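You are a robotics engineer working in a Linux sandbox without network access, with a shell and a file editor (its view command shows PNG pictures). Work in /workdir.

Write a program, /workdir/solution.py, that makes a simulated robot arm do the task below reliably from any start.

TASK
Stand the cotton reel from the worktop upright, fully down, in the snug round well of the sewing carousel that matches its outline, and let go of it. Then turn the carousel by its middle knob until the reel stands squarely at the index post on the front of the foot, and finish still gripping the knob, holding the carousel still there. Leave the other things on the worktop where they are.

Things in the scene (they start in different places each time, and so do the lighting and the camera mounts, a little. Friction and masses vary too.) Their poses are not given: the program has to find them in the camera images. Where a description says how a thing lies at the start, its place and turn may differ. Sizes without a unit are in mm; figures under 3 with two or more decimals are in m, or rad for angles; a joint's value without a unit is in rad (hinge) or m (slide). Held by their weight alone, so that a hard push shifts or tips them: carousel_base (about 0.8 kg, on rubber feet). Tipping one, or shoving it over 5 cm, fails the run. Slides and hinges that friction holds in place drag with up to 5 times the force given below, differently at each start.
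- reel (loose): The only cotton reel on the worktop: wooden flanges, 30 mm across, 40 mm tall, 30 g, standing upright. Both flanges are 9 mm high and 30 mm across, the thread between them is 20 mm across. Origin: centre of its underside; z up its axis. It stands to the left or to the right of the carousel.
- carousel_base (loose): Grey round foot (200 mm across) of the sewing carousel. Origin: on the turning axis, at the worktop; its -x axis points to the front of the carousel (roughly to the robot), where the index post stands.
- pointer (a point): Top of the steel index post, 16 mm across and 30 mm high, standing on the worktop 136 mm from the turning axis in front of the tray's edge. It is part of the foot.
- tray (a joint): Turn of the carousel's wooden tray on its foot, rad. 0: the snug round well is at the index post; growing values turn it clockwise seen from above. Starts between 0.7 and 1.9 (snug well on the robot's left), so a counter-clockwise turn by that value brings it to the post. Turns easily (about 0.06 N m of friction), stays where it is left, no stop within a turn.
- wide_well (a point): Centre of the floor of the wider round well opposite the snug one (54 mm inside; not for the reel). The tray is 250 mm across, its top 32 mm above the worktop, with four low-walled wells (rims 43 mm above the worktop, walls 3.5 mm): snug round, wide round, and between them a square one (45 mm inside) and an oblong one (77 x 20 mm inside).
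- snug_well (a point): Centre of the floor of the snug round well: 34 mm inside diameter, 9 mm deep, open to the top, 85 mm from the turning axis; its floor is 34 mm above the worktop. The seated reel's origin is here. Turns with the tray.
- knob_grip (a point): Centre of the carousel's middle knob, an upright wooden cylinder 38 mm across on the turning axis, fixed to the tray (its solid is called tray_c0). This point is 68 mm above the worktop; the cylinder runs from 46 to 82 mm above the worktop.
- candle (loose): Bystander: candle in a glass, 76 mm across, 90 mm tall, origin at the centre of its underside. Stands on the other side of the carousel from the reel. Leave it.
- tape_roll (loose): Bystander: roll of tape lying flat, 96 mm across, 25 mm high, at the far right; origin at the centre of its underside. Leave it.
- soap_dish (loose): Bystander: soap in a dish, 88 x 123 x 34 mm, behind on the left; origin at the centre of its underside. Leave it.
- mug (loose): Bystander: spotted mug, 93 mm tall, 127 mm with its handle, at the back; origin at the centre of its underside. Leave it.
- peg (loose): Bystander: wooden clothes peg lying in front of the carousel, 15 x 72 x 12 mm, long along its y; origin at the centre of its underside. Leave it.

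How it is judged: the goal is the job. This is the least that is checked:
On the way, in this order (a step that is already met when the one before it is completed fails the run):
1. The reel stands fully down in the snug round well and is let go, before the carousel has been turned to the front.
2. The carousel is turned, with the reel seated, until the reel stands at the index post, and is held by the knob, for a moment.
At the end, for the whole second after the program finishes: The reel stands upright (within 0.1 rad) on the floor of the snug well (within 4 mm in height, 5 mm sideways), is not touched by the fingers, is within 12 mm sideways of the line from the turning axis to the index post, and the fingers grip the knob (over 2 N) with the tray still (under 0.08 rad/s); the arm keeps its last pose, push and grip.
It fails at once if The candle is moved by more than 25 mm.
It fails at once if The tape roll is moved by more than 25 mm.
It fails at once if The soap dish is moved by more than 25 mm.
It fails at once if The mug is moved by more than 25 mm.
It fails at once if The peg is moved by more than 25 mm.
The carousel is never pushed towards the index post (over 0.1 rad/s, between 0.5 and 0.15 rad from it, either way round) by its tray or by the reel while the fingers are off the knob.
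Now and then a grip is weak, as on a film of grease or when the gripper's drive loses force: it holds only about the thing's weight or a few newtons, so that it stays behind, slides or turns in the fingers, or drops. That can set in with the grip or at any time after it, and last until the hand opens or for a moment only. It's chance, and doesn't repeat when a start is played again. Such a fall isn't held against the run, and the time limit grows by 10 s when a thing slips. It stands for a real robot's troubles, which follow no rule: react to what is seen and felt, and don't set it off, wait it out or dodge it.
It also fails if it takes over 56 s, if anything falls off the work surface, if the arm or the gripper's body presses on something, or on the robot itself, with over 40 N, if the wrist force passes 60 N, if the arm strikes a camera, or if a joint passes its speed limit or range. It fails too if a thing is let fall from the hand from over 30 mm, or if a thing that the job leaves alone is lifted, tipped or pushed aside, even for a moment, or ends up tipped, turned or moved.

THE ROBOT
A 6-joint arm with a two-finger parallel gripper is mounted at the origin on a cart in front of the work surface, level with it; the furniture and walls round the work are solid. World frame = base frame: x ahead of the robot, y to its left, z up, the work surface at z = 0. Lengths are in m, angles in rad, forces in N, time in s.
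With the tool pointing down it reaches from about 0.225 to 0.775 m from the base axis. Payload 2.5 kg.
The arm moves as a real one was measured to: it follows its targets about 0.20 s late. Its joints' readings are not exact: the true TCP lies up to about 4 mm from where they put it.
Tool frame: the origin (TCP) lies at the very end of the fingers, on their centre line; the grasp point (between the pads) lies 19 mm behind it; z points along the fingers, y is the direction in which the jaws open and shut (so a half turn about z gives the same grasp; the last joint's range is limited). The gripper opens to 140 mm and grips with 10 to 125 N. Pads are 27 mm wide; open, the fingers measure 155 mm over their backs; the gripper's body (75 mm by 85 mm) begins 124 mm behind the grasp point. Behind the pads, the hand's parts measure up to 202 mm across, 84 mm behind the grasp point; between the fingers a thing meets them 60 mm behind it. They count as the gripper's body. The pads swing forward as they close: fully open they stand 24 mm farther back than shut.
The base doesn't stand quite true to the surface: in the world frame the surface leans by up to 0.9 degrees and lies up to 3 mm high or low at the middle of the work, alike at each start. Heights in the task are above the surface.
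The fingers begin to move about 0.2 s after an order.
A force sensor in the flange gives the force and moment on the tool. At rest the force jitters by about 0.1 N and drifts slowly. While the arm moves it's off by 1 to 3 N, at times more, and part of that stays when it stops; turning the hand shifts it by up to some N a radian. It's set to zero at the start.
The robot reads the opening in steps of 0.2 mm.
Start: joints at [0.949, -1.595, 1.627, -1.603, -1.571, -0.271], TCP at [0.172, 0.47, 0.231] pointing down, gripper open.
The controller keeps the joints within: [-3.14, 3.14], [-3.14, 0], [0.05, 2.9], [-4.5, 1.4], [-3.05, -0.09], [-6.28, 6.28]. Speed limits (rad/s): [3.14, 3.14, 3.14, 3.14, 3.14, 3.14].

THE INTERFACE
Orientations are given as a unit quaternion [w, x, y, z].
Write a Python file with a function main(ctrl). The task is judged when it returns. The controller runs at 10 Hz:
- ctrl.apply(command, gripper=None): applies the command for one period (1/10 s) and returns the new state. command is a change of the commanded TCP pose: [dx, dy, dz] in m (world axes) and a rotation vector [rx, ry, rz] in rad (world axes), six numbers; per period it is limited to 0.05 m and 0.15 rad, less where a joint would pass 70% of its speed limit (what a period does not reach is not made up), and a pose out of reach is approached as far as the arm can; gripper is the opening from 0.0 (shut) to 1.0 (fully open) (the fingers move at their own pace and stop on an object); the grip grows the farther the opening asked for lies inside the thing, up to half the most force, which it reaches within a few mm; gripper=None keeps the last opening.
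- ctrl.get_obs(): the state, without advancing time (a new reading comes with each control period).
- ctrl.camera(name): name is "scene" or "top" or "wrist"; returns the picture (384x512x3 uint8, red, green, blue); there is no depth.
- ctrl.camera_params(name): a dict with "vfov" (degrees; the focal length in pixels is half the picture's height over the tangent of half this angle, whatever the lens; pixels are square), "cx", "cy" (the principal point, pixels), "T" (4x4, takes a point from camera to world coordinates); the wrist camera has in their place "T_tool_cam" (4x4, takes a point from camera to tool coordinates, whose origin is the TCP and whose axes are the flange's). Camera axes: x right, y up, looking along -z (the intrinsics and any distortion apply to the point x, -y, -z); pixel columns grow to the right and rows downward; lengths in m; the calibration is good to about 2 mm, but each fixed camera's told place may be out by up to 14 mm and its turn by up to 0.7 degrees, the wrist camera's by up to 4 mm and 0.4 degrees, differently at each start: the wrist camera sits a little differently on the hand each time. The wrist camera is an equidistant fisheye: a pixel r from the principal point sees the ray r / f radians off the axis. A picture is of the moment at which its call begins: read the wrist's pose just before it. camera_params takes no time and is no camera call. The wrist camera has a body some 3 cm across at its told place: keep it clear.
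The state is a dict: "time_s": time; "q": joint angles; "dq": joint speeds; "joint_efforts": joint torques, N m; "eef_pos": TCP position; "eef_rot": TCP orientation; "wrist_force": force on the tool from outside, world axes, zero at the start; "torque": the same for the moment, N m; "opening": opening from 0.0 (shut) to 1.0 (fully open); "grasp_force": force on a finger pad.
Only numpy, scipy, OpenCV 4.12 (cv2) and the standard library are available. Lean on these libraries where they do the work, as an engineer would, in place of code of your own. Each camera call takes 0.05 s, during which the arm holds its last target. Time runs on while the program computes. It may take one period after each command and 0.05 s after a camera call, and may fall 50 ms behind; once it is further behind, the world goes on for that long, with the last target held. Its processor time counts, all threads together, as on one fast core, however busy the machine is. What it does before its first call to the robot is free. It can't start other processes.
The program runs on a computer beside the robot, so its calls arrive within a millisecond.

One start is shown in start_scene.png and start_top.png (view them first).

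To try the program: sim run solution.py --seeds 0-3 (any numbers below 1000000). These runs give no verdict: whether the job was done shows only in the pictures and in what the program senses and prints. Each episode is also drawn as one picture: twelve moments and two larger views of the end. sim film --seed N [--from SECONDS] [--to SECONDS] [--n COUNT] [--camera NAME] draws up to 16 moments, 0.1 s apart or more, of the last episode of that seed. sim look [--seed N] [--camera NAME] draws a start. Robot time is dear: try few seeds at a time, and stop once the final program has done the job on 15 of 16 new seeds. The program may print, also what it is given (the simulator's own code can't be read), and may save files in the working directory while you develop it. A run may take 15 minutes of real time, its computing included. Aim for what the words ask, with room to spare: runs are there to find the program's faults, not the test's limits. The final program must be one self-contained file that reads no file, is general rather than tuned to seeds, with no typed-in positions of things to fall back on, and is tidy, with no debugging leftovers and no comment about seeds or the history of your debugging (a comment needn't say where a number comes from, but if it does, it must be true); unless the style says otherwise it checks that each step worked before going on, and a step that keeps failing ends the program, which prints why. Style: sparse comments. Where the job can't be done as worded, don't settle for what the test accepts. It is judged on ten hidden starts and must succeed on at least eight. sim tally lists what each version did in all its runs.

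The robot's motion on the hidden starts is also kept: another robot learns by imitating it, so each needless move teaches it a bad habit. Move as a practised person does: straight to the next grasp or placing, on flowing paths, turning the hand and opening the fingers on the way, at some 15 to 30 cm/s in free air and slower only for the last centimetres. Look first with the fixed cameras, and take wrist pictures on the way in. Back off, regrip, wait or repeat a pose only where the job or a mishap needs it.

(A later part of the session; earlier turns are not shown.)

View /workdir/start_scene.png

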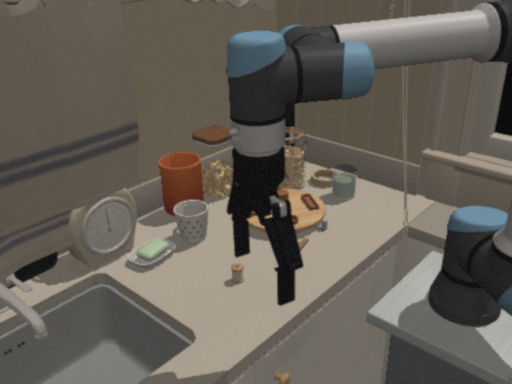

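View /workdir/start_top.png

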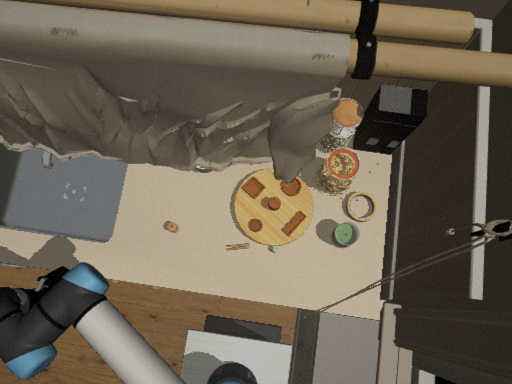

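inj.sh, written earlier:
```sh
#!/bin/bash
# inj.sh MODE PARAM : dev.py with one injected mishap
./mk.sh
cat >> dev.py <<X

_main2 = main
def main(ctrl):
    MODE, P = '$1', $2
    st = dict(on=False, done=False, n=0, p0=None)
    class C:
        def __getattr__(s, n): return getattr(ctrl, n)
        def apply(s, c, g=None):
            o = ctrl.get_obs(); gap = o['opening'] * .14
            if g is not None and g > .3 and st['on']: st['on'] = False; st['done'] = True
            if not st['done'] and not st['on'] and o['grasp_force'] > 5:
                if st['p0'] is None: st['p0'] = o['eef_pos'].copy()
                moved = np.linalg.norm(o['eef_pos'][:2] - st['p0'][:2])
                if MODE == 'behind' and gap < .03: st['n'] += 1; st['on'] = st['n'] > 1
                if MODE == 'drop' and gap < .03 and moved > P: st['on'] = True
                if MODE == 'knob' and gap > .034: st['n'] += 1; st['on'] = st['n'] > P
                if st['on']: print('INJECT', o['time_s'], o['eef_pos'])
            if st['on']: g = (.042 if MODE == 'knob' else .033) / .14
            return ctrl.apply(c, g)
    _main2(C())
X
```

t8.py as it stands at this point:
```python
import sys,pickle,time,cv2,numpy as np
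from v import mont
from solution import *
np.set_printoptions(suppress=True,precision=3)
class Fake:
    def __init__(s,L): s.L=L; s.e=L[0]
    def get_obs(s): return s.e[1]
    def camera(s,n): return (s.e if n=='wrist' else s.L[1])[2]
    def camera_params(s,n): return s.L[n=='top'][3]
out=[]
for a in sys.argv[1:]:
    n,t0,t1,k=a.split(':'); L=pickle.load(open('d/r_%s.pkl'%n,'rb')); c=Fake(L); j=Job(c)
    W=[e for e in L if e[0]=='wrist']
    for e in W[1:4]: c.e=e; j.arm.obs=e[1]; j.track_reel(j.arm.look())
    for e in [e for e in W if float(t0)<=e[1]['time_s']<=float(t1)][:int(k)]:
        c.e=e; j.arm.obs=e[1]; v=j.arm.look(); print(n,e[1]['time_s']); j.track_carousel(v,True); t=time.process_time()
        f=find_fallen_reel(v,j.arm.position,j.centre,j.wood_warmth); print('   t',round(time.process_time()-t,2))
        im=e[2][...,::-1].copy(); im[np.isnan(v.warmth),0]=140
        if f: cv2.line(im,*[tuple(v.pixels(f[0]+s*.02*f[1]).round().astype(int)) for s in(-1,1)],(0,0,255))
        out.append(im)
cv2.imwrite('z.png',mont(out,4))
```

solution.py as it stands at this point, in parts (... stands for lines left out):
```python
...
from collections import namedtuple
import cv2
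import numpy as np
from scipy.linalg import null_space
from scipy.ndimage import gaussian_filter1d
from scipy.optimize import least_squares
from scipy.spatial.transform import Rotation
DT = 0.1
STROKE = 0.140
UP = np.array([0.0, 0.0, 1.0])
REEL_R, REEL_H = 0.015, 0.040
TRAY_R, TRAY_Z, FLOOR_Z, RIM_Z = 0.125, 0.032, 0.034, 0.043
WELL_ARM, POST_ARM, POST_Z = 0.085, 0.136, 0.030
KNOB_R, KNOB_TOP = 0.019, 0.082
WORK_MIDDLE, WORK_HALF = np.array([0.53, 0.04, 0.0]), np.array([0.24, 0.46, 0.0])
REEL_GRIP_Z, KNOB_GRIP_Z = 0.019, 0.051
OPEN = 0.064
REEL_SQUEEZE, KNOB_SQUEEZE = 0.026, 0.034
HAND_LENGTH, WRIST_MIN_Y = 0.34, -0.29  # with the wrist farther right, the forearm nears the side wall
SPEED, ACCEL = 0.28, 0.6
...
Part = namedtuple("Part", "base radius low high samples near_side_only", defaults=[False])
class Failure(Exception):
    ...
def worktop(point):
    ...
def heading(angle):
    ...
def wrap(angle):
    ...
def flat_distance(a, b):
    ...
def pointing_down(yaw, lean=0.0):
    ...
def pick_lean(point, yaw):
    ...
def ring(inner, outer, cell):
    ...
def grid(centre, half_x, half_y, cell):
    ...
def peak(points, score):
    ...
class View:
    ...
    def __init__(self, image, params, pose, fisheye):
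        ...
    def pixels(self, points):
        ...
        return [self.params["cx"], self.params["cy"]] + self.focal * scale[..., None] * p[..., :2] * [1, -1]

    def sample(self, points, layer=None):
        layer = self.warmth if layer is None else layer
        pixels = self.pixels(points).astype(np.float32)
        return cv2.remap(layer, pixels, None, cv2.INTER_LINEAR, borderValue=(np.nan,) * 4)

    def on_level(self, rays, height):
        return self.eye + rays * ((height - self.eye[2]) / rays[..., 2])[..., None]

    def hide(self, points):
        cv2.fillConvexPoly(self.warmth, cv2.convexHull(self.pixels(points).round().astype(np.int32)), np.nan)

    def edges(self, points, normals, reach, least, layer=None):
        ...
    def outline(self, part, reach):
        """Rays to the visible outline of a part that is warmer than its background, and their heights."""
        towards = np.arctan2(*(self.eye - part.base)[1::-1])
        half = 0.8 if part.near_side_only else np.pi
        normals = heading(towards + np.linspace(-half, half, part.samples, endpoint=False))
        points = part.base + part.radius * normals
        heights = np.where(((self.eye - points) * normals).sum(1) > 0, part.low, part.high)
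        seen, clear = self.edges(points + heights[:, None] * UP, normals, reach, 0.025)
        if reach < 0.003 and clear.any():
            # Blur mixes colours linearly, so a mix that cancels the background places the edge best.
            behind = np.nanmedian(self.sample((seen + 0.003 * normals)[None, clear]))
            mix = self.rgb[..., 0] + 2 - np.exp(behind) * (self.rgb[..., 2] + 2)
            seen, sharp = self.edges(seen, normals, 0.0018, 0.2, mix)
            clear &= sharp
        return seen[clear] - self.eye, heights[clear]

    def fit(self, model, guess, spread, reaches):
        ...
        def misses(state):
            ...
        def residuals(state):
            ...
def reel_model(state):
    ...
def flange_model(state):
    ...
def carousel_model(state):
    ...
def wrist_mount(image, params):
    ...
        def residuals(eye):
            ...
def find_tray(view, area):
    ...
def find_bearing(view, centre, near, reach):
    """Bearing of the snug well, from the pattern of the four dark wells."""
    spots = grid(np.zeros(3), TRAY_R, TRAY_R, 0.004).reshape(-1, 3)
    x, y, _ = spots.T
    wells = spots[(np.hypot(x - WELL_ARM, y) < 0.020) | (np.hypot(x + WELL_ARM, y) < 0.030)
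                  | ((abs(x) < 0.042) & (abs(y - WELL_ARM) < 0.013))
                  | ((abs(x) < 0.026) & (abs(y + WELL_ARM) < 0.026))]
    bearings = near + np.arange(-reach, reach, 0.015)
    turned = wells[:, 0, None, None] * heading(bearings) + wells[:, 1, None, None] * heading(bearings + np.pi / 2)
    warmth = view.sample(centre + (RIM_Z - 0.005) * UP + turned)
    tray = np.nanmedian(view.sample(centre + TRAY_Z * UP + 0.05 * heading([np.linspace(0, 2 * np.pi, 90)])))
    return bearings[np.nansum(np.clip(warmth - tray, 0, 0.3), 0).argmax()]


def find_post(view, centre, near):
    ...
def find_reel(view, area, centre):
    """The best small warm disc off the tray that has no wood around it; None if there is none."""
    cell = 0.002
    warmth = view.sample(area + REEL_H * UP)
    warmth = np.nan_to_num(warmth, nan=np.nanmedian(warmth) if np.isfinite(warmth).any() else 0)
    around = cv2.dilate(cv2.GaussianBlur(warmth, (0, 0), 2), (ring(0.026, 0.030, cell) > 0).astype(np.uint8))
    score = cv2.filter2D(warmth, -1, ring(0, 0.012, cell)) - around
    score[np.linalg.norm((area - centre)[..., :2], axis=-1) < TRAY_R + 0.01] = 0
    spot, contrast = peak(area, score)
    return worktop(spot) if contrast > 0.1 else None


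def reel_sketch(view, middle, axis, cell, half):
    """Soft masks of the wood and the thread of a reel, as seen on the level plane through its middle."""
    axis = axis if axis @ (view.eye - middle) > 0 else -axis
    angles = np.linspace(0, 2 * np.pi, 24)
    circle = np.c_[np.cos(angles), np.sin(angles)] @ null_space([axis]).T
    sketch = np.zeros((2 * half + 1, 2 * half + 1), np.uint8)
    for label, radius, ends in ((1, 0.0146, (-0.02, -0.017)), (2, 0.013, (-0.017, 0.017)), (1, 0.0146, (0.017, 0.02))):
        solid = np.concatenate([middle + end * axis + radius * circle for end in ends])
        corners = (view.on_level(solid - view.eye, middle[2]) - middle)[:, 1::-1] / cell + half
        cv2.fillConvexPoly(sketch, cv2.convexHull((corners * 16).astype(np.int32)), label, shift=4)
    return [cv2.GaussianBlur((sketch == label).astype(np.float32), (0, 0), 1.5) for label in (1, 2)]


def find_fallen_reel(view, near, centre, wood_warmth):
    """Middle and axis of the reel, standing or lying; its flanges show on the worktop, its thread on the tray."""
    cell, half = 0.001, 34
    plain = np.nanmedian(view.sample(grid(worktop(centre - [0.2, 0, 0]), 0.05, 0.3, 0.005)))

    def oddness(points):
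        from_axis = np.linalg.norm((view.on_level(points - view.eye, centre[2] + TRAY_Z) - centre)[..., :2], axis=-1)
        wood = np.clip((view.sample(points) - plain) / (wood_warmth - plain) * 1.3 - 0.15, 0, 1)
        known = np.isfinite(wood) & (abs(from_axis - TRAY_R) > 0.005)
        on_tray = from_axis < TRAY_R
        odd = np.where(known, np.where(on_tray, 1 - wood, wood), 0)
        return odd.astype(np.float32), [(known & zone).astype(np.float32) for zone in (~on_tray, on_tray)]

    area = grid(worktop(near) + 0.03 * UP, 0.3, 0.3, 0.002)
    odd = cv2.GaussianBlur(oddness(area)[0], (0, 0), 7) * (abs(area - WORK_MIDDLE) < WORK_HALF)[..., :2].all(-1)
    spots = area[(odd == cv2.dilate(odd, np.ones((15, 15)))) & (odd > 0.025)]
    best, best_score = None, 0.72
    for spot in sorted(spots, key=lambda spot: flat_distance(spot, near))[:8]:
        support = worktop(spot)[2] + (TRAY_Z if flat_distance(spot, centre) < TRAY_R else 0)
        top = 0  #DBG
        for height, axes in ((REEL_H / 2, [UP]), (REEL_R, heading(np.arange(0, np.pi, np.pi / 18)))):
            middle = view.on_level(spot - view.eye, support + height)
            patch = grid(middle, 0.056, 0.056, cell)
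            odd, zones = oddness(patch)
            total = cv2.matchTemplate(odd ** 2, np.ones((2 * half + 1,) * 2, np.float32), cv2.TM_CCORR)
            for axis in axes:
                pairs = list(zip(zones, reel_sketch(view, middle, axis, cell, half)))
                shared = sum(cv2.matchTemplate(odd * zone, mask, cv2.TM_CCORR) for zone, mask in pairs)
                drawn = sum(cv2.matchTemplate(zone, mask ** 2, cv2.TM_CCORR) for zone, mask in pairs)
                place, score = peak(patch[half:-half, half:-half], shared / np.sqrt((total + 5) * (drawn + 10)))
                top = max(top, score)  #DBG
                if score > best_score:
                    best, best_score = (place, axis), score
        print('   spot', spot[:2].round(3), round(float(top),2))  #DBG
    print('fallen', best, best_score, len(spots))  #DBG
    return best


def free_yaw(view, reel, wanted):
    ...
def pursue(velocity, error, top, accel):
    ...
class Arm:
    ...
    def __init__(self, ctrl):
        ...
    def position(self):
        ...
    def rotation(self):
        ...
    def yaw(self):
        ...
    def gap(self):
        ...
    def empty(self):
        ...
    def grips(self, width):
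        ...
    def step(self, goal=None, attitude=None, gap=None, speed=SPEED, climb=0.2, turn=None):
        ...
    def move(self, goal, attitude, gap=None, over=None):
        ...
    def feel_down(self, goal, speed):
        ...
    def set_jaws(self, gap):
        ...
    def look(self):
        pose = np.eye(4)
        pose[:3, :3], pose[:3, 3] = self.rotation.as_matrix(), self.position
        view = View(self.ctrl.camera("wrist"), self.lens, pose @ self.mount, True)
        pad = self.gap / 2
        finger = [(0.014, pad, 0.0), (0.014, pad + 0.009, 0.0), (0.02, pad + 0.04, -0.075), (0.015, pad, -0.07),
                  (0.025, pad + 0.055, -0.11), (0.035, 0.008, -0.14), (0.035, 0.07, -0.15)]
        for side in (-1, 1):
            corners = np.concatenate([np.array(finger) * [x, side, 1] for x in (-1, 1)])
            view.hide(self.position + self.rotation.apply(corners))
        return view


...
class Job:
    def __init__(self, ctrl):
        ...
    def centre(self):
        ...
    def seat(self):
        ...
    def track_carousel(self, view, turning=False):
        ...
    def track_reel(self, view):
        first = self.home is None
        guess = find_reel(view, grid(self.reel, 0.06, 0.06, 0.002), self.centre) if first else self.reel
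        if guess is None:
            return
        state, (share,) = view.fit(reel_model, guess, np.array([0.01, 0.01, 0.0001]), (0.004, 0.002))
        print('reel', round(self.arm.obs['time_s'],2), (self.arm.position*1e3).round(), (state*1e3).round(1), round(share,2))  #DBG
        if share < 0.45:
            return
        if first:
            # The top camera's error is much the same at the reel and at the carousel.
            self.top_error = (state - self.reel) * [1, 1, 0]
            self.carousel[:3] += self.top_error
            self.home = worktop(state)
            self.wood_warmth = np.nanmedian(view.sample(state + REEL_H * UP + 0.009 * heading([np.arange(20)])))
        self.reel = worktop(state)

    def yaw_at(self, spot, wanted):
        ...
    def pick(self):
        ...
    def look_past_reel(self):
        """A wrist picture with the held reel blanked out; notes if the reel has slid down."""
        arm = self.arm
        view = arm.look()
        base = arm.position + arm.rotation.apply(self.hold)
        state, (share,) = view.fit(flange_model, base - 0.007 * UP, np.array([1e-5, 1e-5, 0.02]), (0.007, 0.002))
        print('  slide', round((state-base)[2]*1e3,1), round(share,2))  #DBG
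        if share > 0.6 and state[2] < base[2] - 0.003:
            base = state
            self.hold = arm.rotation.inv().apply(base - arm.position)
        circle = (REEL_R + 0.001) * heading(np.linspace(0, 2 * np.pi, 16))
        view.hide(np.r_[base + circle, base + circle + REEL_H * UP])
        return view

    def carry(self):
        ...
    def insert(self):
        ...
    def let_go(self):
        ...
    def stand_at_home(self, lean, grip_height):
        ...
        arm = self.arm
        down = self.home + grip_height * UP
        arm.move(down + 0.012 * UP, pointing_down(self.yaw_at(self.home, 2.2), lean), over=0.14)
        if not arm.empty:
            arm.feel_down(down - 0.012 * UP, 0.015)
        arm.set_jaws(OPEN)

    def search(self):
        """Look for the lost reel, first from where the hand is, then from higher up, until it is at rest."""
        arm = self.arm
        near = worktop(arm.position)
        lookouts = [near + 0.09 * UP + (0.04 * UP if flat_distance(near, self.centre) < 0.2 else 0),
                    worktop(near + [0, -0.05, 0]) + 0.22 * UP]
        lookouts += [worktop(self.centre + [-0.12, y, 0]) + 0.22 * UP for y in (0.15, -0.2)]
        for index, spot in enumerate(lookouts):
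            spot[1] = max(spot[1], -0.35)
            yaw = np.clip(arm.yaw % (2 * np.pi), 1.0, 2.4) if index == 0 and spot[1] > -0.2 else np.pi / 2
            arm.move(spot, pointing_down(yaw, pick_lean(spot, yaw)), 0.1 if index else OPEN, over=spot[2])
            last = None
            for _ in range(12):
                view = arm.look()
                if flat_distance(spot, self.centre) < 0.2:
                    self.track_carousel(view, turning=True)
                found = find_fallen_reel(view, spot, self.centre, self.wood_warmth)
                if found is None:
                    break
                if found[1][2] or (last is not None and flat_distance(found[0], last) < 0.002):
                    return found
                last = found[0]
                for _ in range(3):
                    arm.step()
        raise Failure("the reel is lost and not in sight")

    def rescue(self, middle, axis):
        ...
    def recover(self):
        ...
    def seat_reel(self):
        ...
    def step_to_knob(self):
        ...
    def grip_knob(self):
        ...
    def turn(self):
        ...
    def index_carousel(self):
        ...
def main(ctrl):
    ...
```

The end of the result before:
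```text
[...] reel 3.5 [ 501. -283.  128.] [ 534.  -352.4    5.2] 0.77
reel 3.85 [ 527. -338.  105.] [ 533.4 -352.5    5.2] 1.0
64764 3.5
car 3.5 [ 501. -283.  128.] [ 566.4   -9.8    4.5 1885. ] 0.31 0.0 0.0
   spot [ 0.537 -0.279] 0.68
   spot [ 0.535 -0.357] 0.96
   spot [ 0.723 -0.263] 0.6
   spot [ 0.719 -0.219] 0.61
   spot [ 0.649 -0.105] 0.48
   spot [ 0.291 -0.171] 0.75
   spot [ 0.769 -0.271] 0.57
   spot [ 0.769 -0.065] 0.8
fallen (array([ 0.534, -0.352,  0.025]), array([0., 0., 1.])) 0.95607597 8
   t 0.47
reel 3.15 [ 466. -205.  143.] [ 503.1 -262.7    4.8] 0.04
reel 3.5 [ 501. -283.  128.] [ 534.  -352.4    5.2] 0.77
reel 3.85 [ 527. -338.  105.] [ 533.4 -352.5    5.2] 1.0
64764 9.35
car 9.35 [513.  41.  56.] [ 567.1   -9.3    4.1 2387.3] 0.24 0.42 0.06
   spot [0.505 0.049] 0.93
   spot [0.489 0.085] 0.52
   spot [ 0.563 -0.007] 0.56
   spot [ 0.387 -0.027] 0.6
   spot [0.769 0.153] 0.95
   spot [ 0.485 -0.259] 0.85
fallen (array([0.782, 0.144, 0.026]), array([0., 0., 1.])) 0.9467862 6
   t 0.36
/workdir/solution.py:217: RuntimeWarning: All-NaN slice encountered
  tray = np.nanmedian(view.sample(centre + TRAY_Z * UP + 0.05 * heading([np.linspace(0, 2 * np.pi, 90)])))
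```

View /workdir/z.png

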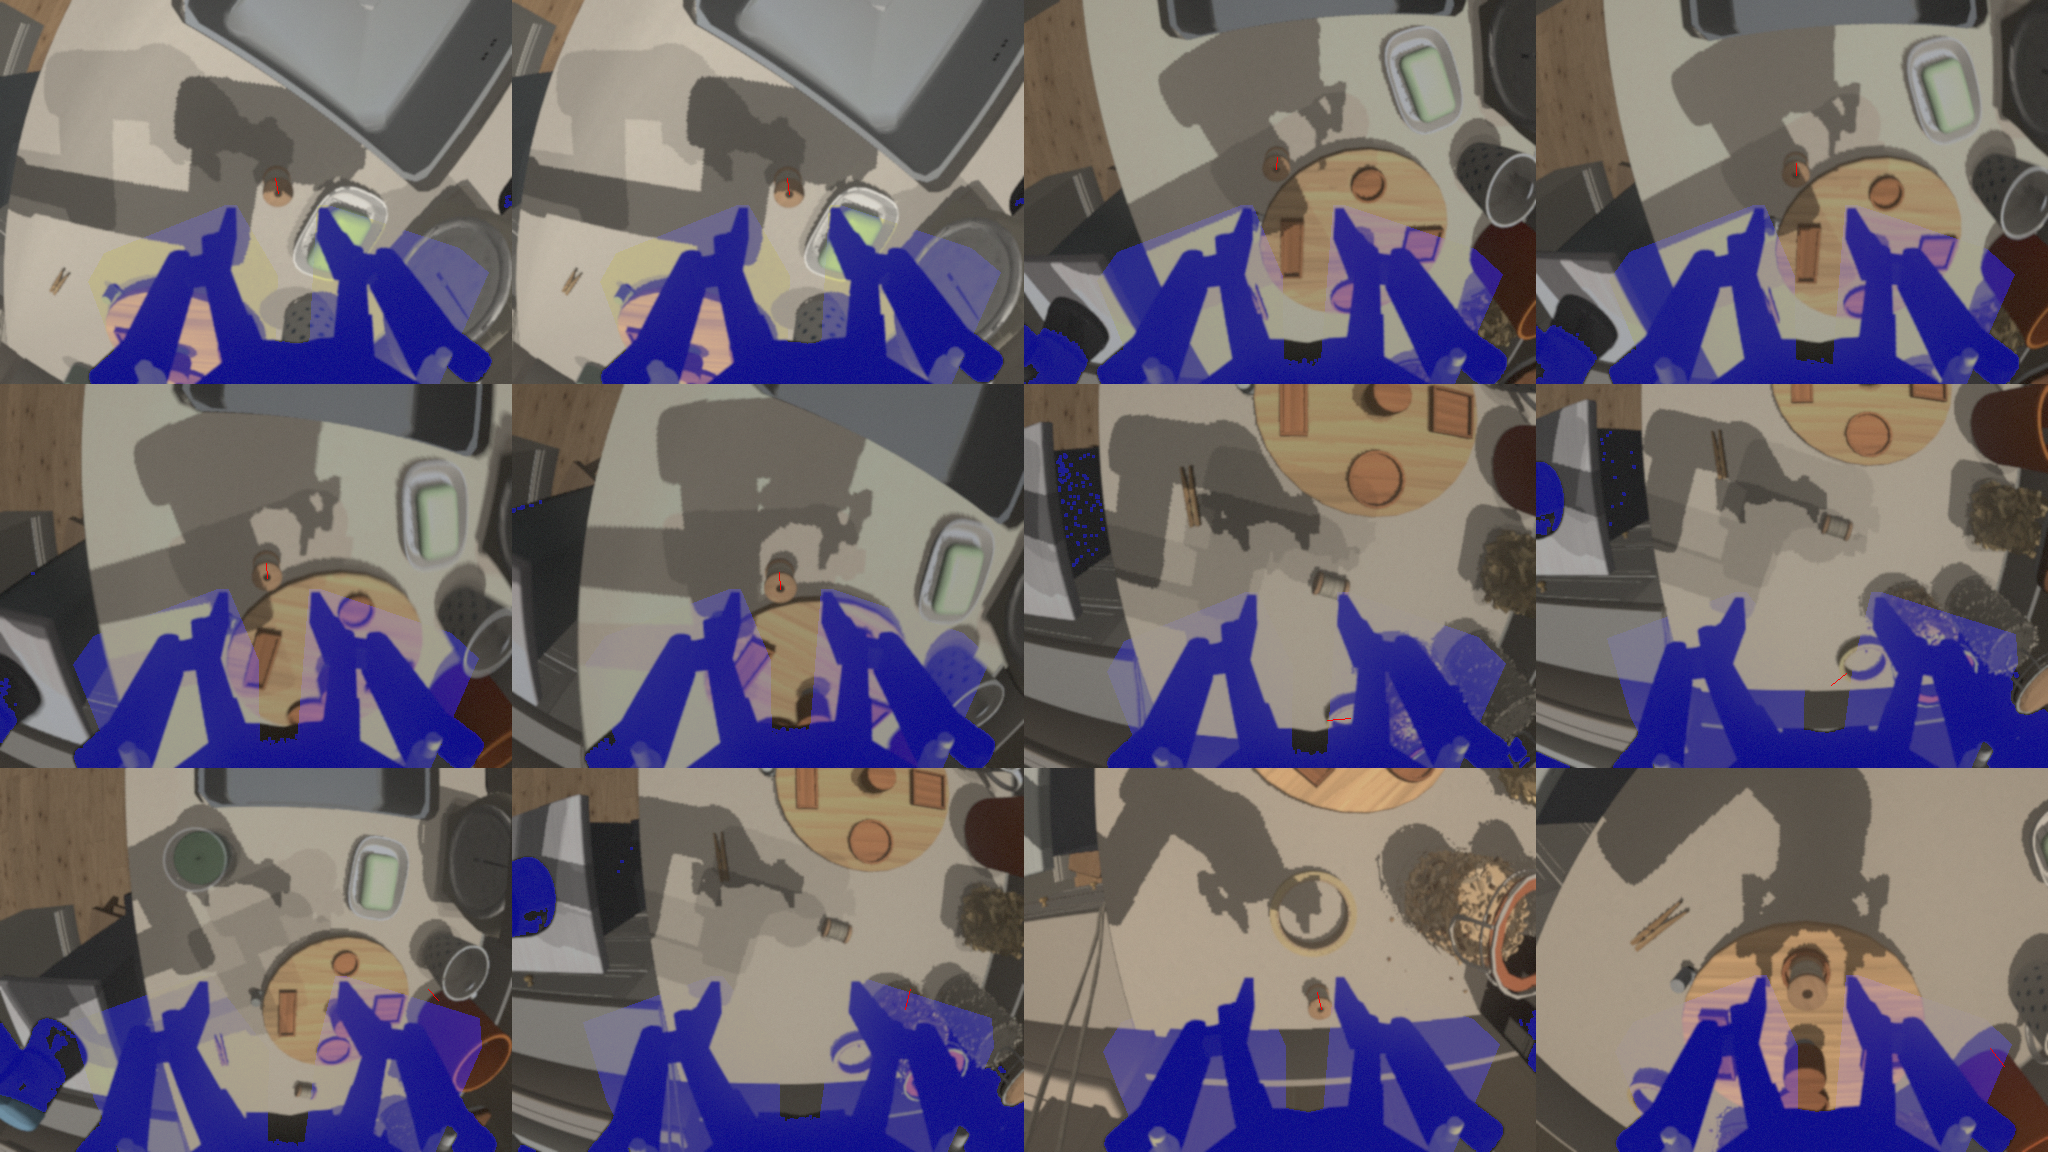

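```bash
cd /workdir; python3 - <<'E'
s=open('solution.py').read()
def rep(a,b):
    global s
    assert s.count(a)==1,(a,s.count(a)); s=s.replace(a,b)
a=s.index("        pad = self.gap / 2"); b=s.index("        return view\n",a)
s=s[:a]+'''        pad = np.array([(x, self.gap / 2 + y, z) for x in (-0.014, 0.014) for y in (0, 0.01) for z in (-0.07, 0)])
        for side in (-1, 1):
            view.hide(self.position + self.rotation.apply(pad * [1, side, 1]))
'''+s[b:]
rep("def find_fallen_reel(view, near, centre, wood_warmth):","def find_fallen_reel(view, near, centre, wood_warmth, possible):")
rep(''' * (abs(area - WORK_MIDDLE) < WORK_HALF)[..., :2].all(-1)
    spots = area[(odd == cv2.dilate(odd, np.ones((15, 15)))) & (odd > 0.025)]
''','''
    spots = filter(possible, area[(odd == cv2.dilate(odd, np.ones((15, 15)))) & (odd > 0.025)])
''')
rep(", best_score, len(spots))",", best_score)")
rep('''        return odd.astype(np.float32), [(known & zone).astype(np.float32) for zone in (~on_tray, on_tray)]''','''        return odd.astype(np.float32), [zone.astype(np.float32) for zone in (~on_tray, on_tray)]''')
rep("self.centre, self.wood_warmth)","self.centre, self.wood_warmth, self.could_be_reel)")
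rep('''    def search(self):''','''    def could_be_reel(self, spot):
        """Within reach, and not where another wooden thing showed at the start."""
        if not (0.30 < spot[0] < 0.70 and abs(spot[1]) < 0.5):
            return False
        if flat_distance(spot, self.centre) < TRAY_R + 0.03 or flat_distance(spot, self.home) < 0.04:
            return True
        warmth = self.top.sample(grid(spot - self.top_error, 0.1, 0.1, 0.004))
        return warmth[22:29, 22:29].max() < np.median(warmth) + 0.15

    def search(self):''')
open('solution.py','w').write(s)
s=open('t8.py').read().replace("j.wood_warmth)","j.wood_warmth,j.could_be_reel)")
s=s.replace("        out.append(im)","""        if n=='98017':
            P=grid(np.array([.54,-.066,.019]),.04,.04,.0005); im[:160,:160]=np.nan_to_num(v.sample(P,v.rgb))[...,::-1]; im[:160,160:320]=np.clip(np.nan_to_num(v.sample(P))*400,0,255)[...,None]; print(j.wood_warmth)
        out.append(im)""")
open('t8.py','w').write(s)
E
python3 t8.py 77969:4.2:7:1 67983:4.2:20:2 98017:6:20:4 64764:9.3:9.4:1 2>&1 | grep -v ^reel
```

View /workdir/z.png

```text
77969 4.6
car 4.6 [566. 360.  93.] [ 604.9   79.4    4.6 2149.3] 0.21 0.05 0.0
   spot [0.568 0.362] 0.96
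   spot [0.612 0.178] 0.38
   spot [0.532 0.144] 0.77
   spot [0.608 0.06 ] 0.62
fallen (array([0.567, 0.365, 0.024]), array([0., 0., 1.])) 0.95504534
   t 0.24
67983 5.275
car 5.28 [491. 277. 134.] [ 566.   175.2    3.3 1436.1] 0.81 0.62 0.29
   spot [0.477 0.291] 0.97
   spot [0.609 0.113] 0.8
   spot [0.579 0.061] 0.72
   spot [0.577 0.027] 0.68
fallen (array([0.478, 0.293, 0.023]), array([0., 0., 1.])) 0.9681484
   t 0.24
67983 6.5583
car 6.56 [484. 285. 130.] [ 566.2  176.2    2.8 1441.1] 0.8 0.64 0.23
   spot [0.478 0.293] 0.97
   spot [0.604 0.131] 0.81
   spot [0.58  0.071] 0.8
fallen (array([0.478, 0.294, 0.023]), array([0., 0., 1.])) 0.9659248
   t 0.19
98017 6.7167
car 6.72 [508. -39. 134.] [ 589.1  142.9    5.8 1598.2] 0.57 0.0 0.98
   spot [ 0.538 -0.063] 0.72
fallen (array([ 0.557, -0.077,  0.02 ]), array([-0.94 ,  0.342,  0.   ])) 0.7239156
   t 0.07
0.44173658
98017 8.5167
car 8.52 [508. -89. 224.] [ 589.1  142.9    6.4 1599.2] 0.48 0.0 0.94
   spot [ 0.542 -0.067] 0.7
fallen None 0.72
   t 0.07
0.44173658
98017 11.25
car 11.25 [471. 285. 223.] [ 589.2  142.9    5.1 1590.4] 0.55 0.36 0.06
fallen None 0.72
   t 0.01
0.44173658
98017 13.4917
car 13.49 [471. -61. 224.] [ 589.3  142.8    5.7 1607.1] 0.55 0.0 0.81
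   spot [ 0.541 -0.067] 0.69
fallen None 0.72
   t 0.07
0.44173658
64764 9.35
car 9.35 [513.  41.  56.] [ 567.4   -9.5    4.5 2387.8] 0.42 0.55 0.12
   spot [0.505 0.049] 0.94
   spot [ 0.563 -0.007] 0.43
   spot [0.639 0.065] 0.86
fallen (array([0.507, 0.048, 0.056]), array([0., 0., 1.])) 0.94362664
   t 0.18
```

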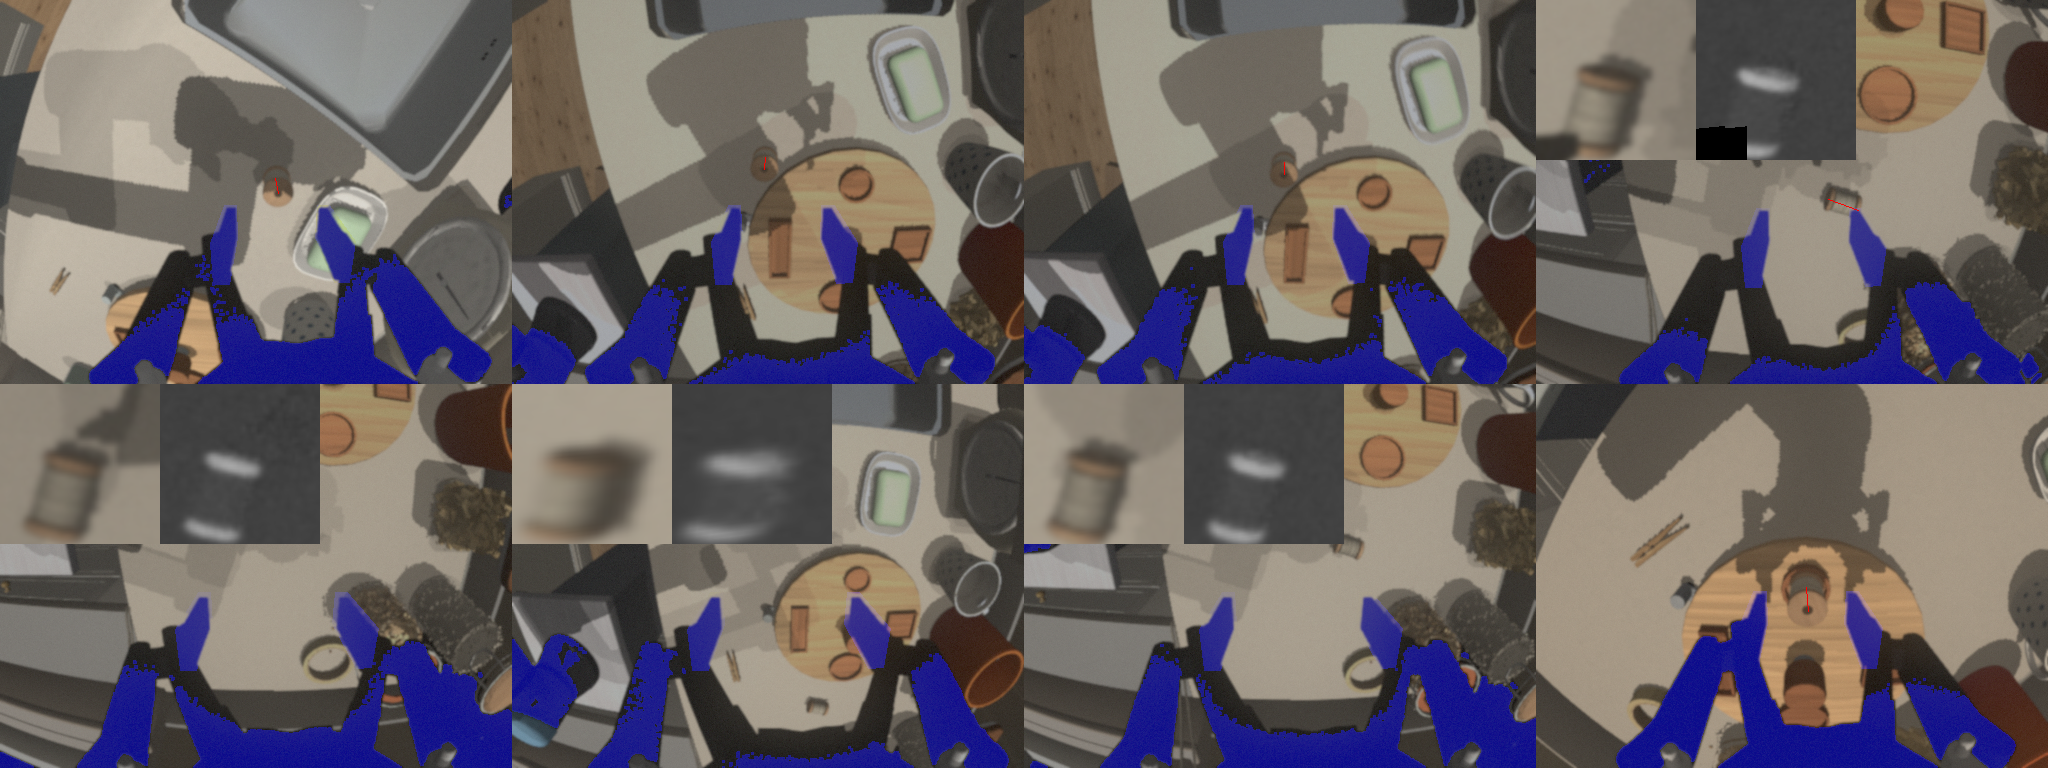

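```bash
cd /workdir; python3 - <<'E'
s=open('solution.py').read()
def rep(a,b):
    global s
    assert s.count(a)==1,(a,s.count(a)); s=s.replace(a,b)
rep('''    for label, radius, ends in ((1, 0.0146, (-0.02, -0.017)), (2, 0.013, (-0.017, 0.017)), (1, 0.0146, (0.017, 0.02))):
        solid = np.concatenate([middle + end * axis + radius * circle for end in ends])
''','''    levels = (-0.020, -0.0155, 0.0155, 0.020)
    for label, radius, *ends in zip((1, 2, 1), (0.0142, 0.013, 0.0142), levels, levels[1:]):
        solid = np.concatenate([middle + end * axis + radius * circle for end in ends])
''')
a=s.index("        pad = np.array([(x, self.gap"); b=s.index("        return view\n",a)
s=s[:a]+'''        self.hide_fingers(view, [(0.014, self.gap / 2 + y, z) for y in (0, 0.01) for z in (-0.07, 0)])
        return view

    def hide_fingers(self, view, corners):
        for side in (-1, 1):
            solid = np.concatenate([np.multiply(corners, [x, side, 1]) for x in (-1, 1)])
            view.hide(self.position + self.rotation.apply(solid))

    def hide_linkage(self, view):
        pad = self.gap / 2
        self.hide_fingers(view, [(0.016, pad - 0.003, -0.055), (0.016, pad + 0.035, -0.06), (0.022, pad + 0.05, -0.11),
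                                 (0.025, 0.008, -0.14), (0.025, 0.07, -0.15)])
        self.hide_fingers(view, [(0.04, y, z) for y in (0, 0.045) for z in (-0.14, -0.17)])
'''+s[b+len("        return view\n"):]
rep("                found = find_fallen_reel","                arm.hide_linkage(view)\n                found = find_fallen_reel")
rep("best_score = None, 0.72","best_score = None, 0.75")
rep("patch = grid(middle, 0.056, 0.056, cell)","patch = grid(middle, 0.06, 0.06, cell)")
rep('''    tray = np.nanmedian(view.sample(centre + TRAY_Z * UP + 0.05 * heading([np.linspace(0, 2 * np.pi, 90)])))
''','''    tray = view.typical(grid(centre + TRAY_Z * UP, 0.085, 0.085, 0.005))
''')
rep('''    def on_level''','''    def typical(self, points):
        warmth = self.sample(points)
        return np.nanmedian(warmth) if np.isfinite(warmth).any() else 0.0

    def on_level''')
rep('''    warmth = view.sample(area + REEL_H * UP)
    warmth = np.nan_to_num(warmth, nan=np.nanmedian(warmth) if np.isfinite(warmth).any() else 0)
''','''    warmth = np.nan_to_num(view.sample(area + REEL_H * UP), nan=view.typical(area))
''')
rep("behind = np.nanmedian(self.sample((seen + 0.003 * normals)[None, clear]))","behind = self.typical((seen + 0.003 * normals)[None, clear])")
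rep("np.nanmedian(view.sample(grid(worktop(centre - [0.2, 0, 0]), 0.05, 0.3, 0.005)))","view.typical(grid(worktop(centre - [0.19, 0, 0]), 0.05, 0.4, 0.005))")
rep("np.nanmedian(view.sample(state + REEL_H * UP + 0.009 * heading([np.arange(20)])))","view.typical(grid(state + REEL_H * UP, 0.009, 0.009, 0.002))")
open('solution.py','w').write(s)
s=open('t8.py').read().replace("t=time.process_time()","j.arm.hide_linkage(v); t=time.process_time()")
open('t8.py','w').write(s)
E
python3 t8.py 77969:4.2:7:1 67983:4.2:20:2 98017:6:20:4 64764:9.3:9.4:1 2>&1 | grep -v ^reel
F='^ *(car|slide|post)'; ./inj.sh drop 0.03; sim run dev.py --seeds 15-16 | grep -vE "$F|WEAK"
```

```text
77969 4.6
car 4.6 [566. 360.  93.] [ 604.9   79.4    4.6 2149.3] 0.21 0.05 0.0
   spot [0.568 0.362] 0.97
fallen (array([0.567, 0.365, 0.024]), array([0., 0., 1.])) 0.96810114
   t 0.07
67983 5.275
car 5.28 [491. 277. 134.] [ 566.   175.2    3.3 1436.1] 0.81 0.62 0.29
   spot [0.477 0.291] 0.97
fallen (array([0.478, 0.293, 0.023]), array([0., 0., 1.])) 0.97046983
   t 0.07
67983 6.5583
car 6.56 [484. 285. 130.] [ 566.2  176.2    2.8 1441.1] 0.8 0.64 0.23
   spot [0.478 0.293] 0.97
fallen (array([0.478, 0.293, 0.023]), array([0., 0., 1.])) 0.9693226
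   t 0.07
98017 6.7167
car 6.72 [508. -39. 134.] [ 589.1  142.9    5.8 1598.2] 0.57 0.0 0.98
   spot [ 0.538 -0.063] 0.75
fallen (array([ 0.557, -0.073,  0.02 ]), array([-0.985,  0.174,  0.   ])) 0.7530015
   t 0.08
0.43972874
98017 8.5167
car 8.52 [508. -89. 224.] [ 589.1  142.9    6.4 1599.4] 0.48 0.0 0.94
   spot [ 0.542 -0.067] 0.81
fallen (array([ 0.555, -0.075,  0.02 ]), array([-0.94 ,  0.342,  0.   ])) 0.81107795
   t 0.07
0.43972874
98017 11.25
car 11.25 [471. 285. 223.] [ 589.2  142.9    5.2 1591.4] 0.53 0.36 0.08
fallen None 0.75
   t 0.01
0.43972874
98017 13.4917
car 13.49 [471. -61. 224.] [ 589.2  142.8    5.7 1607.5] 0.55 0.0 0.79
   spot [ 0.541 -0.067] 0.79
fallen (array([ 0.556, -0.075,  0.02 ]), array([-0.94 ,  0.342,  0.   ])) 0.78728753
   t 0.07
0.43972874
64764 9.35
car 9.35 [513.  41.  56.] [ 567.4   -9.5    4.5 2387.8] 0.42 0.55 0.12
   spot [0.505 0.049] 0.94
fallen (array([0.507, 0.048, 0.056]), array([0., 0., 1.])) 0.9430594
   t 0.07
seed 15: ran (15.2 s, 0.15 s of it while the program computed)
  peaks (forces smoothed over 0.04 s; joint_speed as a share of its limit): {'wrist_N': 10.05, 'joint_speed': 0.31}
  printed:
    reel 1.41 [322. 315. 146.] [340.1 297.3   2.3] 1.0
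    reel 1.76 [339. 299. 102.] [339.5 298.4   2.3] 1.0
    reel 2.11 [340. 298.  57.] [339.4 298.9   2.3] 1.0
    grip 3.0583 0.026865 20.749110789620318
    reel 3.06 [339. 299.  21.] [339.1 297.9   2.3] 0.5
    INJECT 3.8083 [0.383 0.294 0.097]
    The reel has not reached the floor of the well; fetching it again.
       spot [0.478 0.287] 0.95
    fallen (array([0.477, 0.288, 0.023]), array([0., 0., 1.])) 0.9488669
    reel 5.7 [483. 283. 130.] [477.2 287.9   3.3] 0.81
    reel 6.05 [478. 288.  97.] [477.5 287.8   3.3] 0.79
    reel 6.4 [478. 288.  52.] [477.1 287.7   3.4] 0.73
    grip 7.25 0.026865 21.894215458160033
    reel 7.25 [477. 288.  23.] [477.1 286.6   3.3] 0.23
    low 9.45 0.8 21.8
      seated [-0.3 -1.6  0. ] 1.0
    knob 11.3 0.03582 47.3045202344656 [-7.1 -0.4  7.5]
    Done: the well is 0.0 mm from the post's line.
    log d/r_67983.pkl
seed 16: ran (29.8 s, 0.3 s of it while the program computed)
  peaks (forces smoothed over 0.04 s; joint_speed as a share of its limit): {'wrist_N': 15.61, 'joint_speed': 0.44}
  printed:
    reel 2.91 [ 426. -131.  131.] [ 463.1 -182.6    4.3] 0.71
    reel 3.26 [ 454. -176.  104.] [ 462.6 -182.7    4.3] 1.0
    reel 3.61 [ 463. -183.   63.] [ 462.3 -182.6    4.3] 1.0
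    grip 4.5583 0.026666000000000002 16.889249927771743
    reel 4.56 [ 462. -183.   23.] [ 462.5 -182.7    4.3] 0.48
    INJECT 5.3083 [ 0.476 -0.142  0.099]
    The reel has not reached the floor of the well; fetching it again.
       spot [ 0.538 -0.062] 0.76
    fallen (array([ 0.555, -0.07 ,  0.02 ]), array([-0.985,  0.174,  0.   ])) 0.7610009
       spot [ 0.538 -0.062] 0.77
    fallen (array([ 0.555, -0.07 ,  0.02 ]), array([-0.985,  0.174,  0.   ])) 0.7650726
    rescue grip 12.275 0.02587 22.533986723929047
       spot [ 0.469 -0.183] 0.97
    fallen (array([ 0.469, -0.179,  0.024]), array([0., 0., 1.])) 0.9679388
    reel 19.2 [ 468. -180.   86.] [ 469.  -179.6    4.3] 1.0
    grip 20.35 0.026666000000000002 18.263769558125205
    reel 20.35 [ 469. -180.   24.] [ 469.4 -179.8    4.3] 0.48
    low 23.95 0.8 18.1
      seated [-0.  -0.3 -0. ] 1.0
    knob 25.8 0.03582 47.335253432393074 [-5.3 -0.   7.8]
    Done: the well is 0.1 mm from the post's line.
    log d/r_98017.pkl
seed 15 drawn, picture: /workdir/pics/film_60_15.png
seed 16 drawn, picture: /workdir/pics/film_60_16.png
2 run
```

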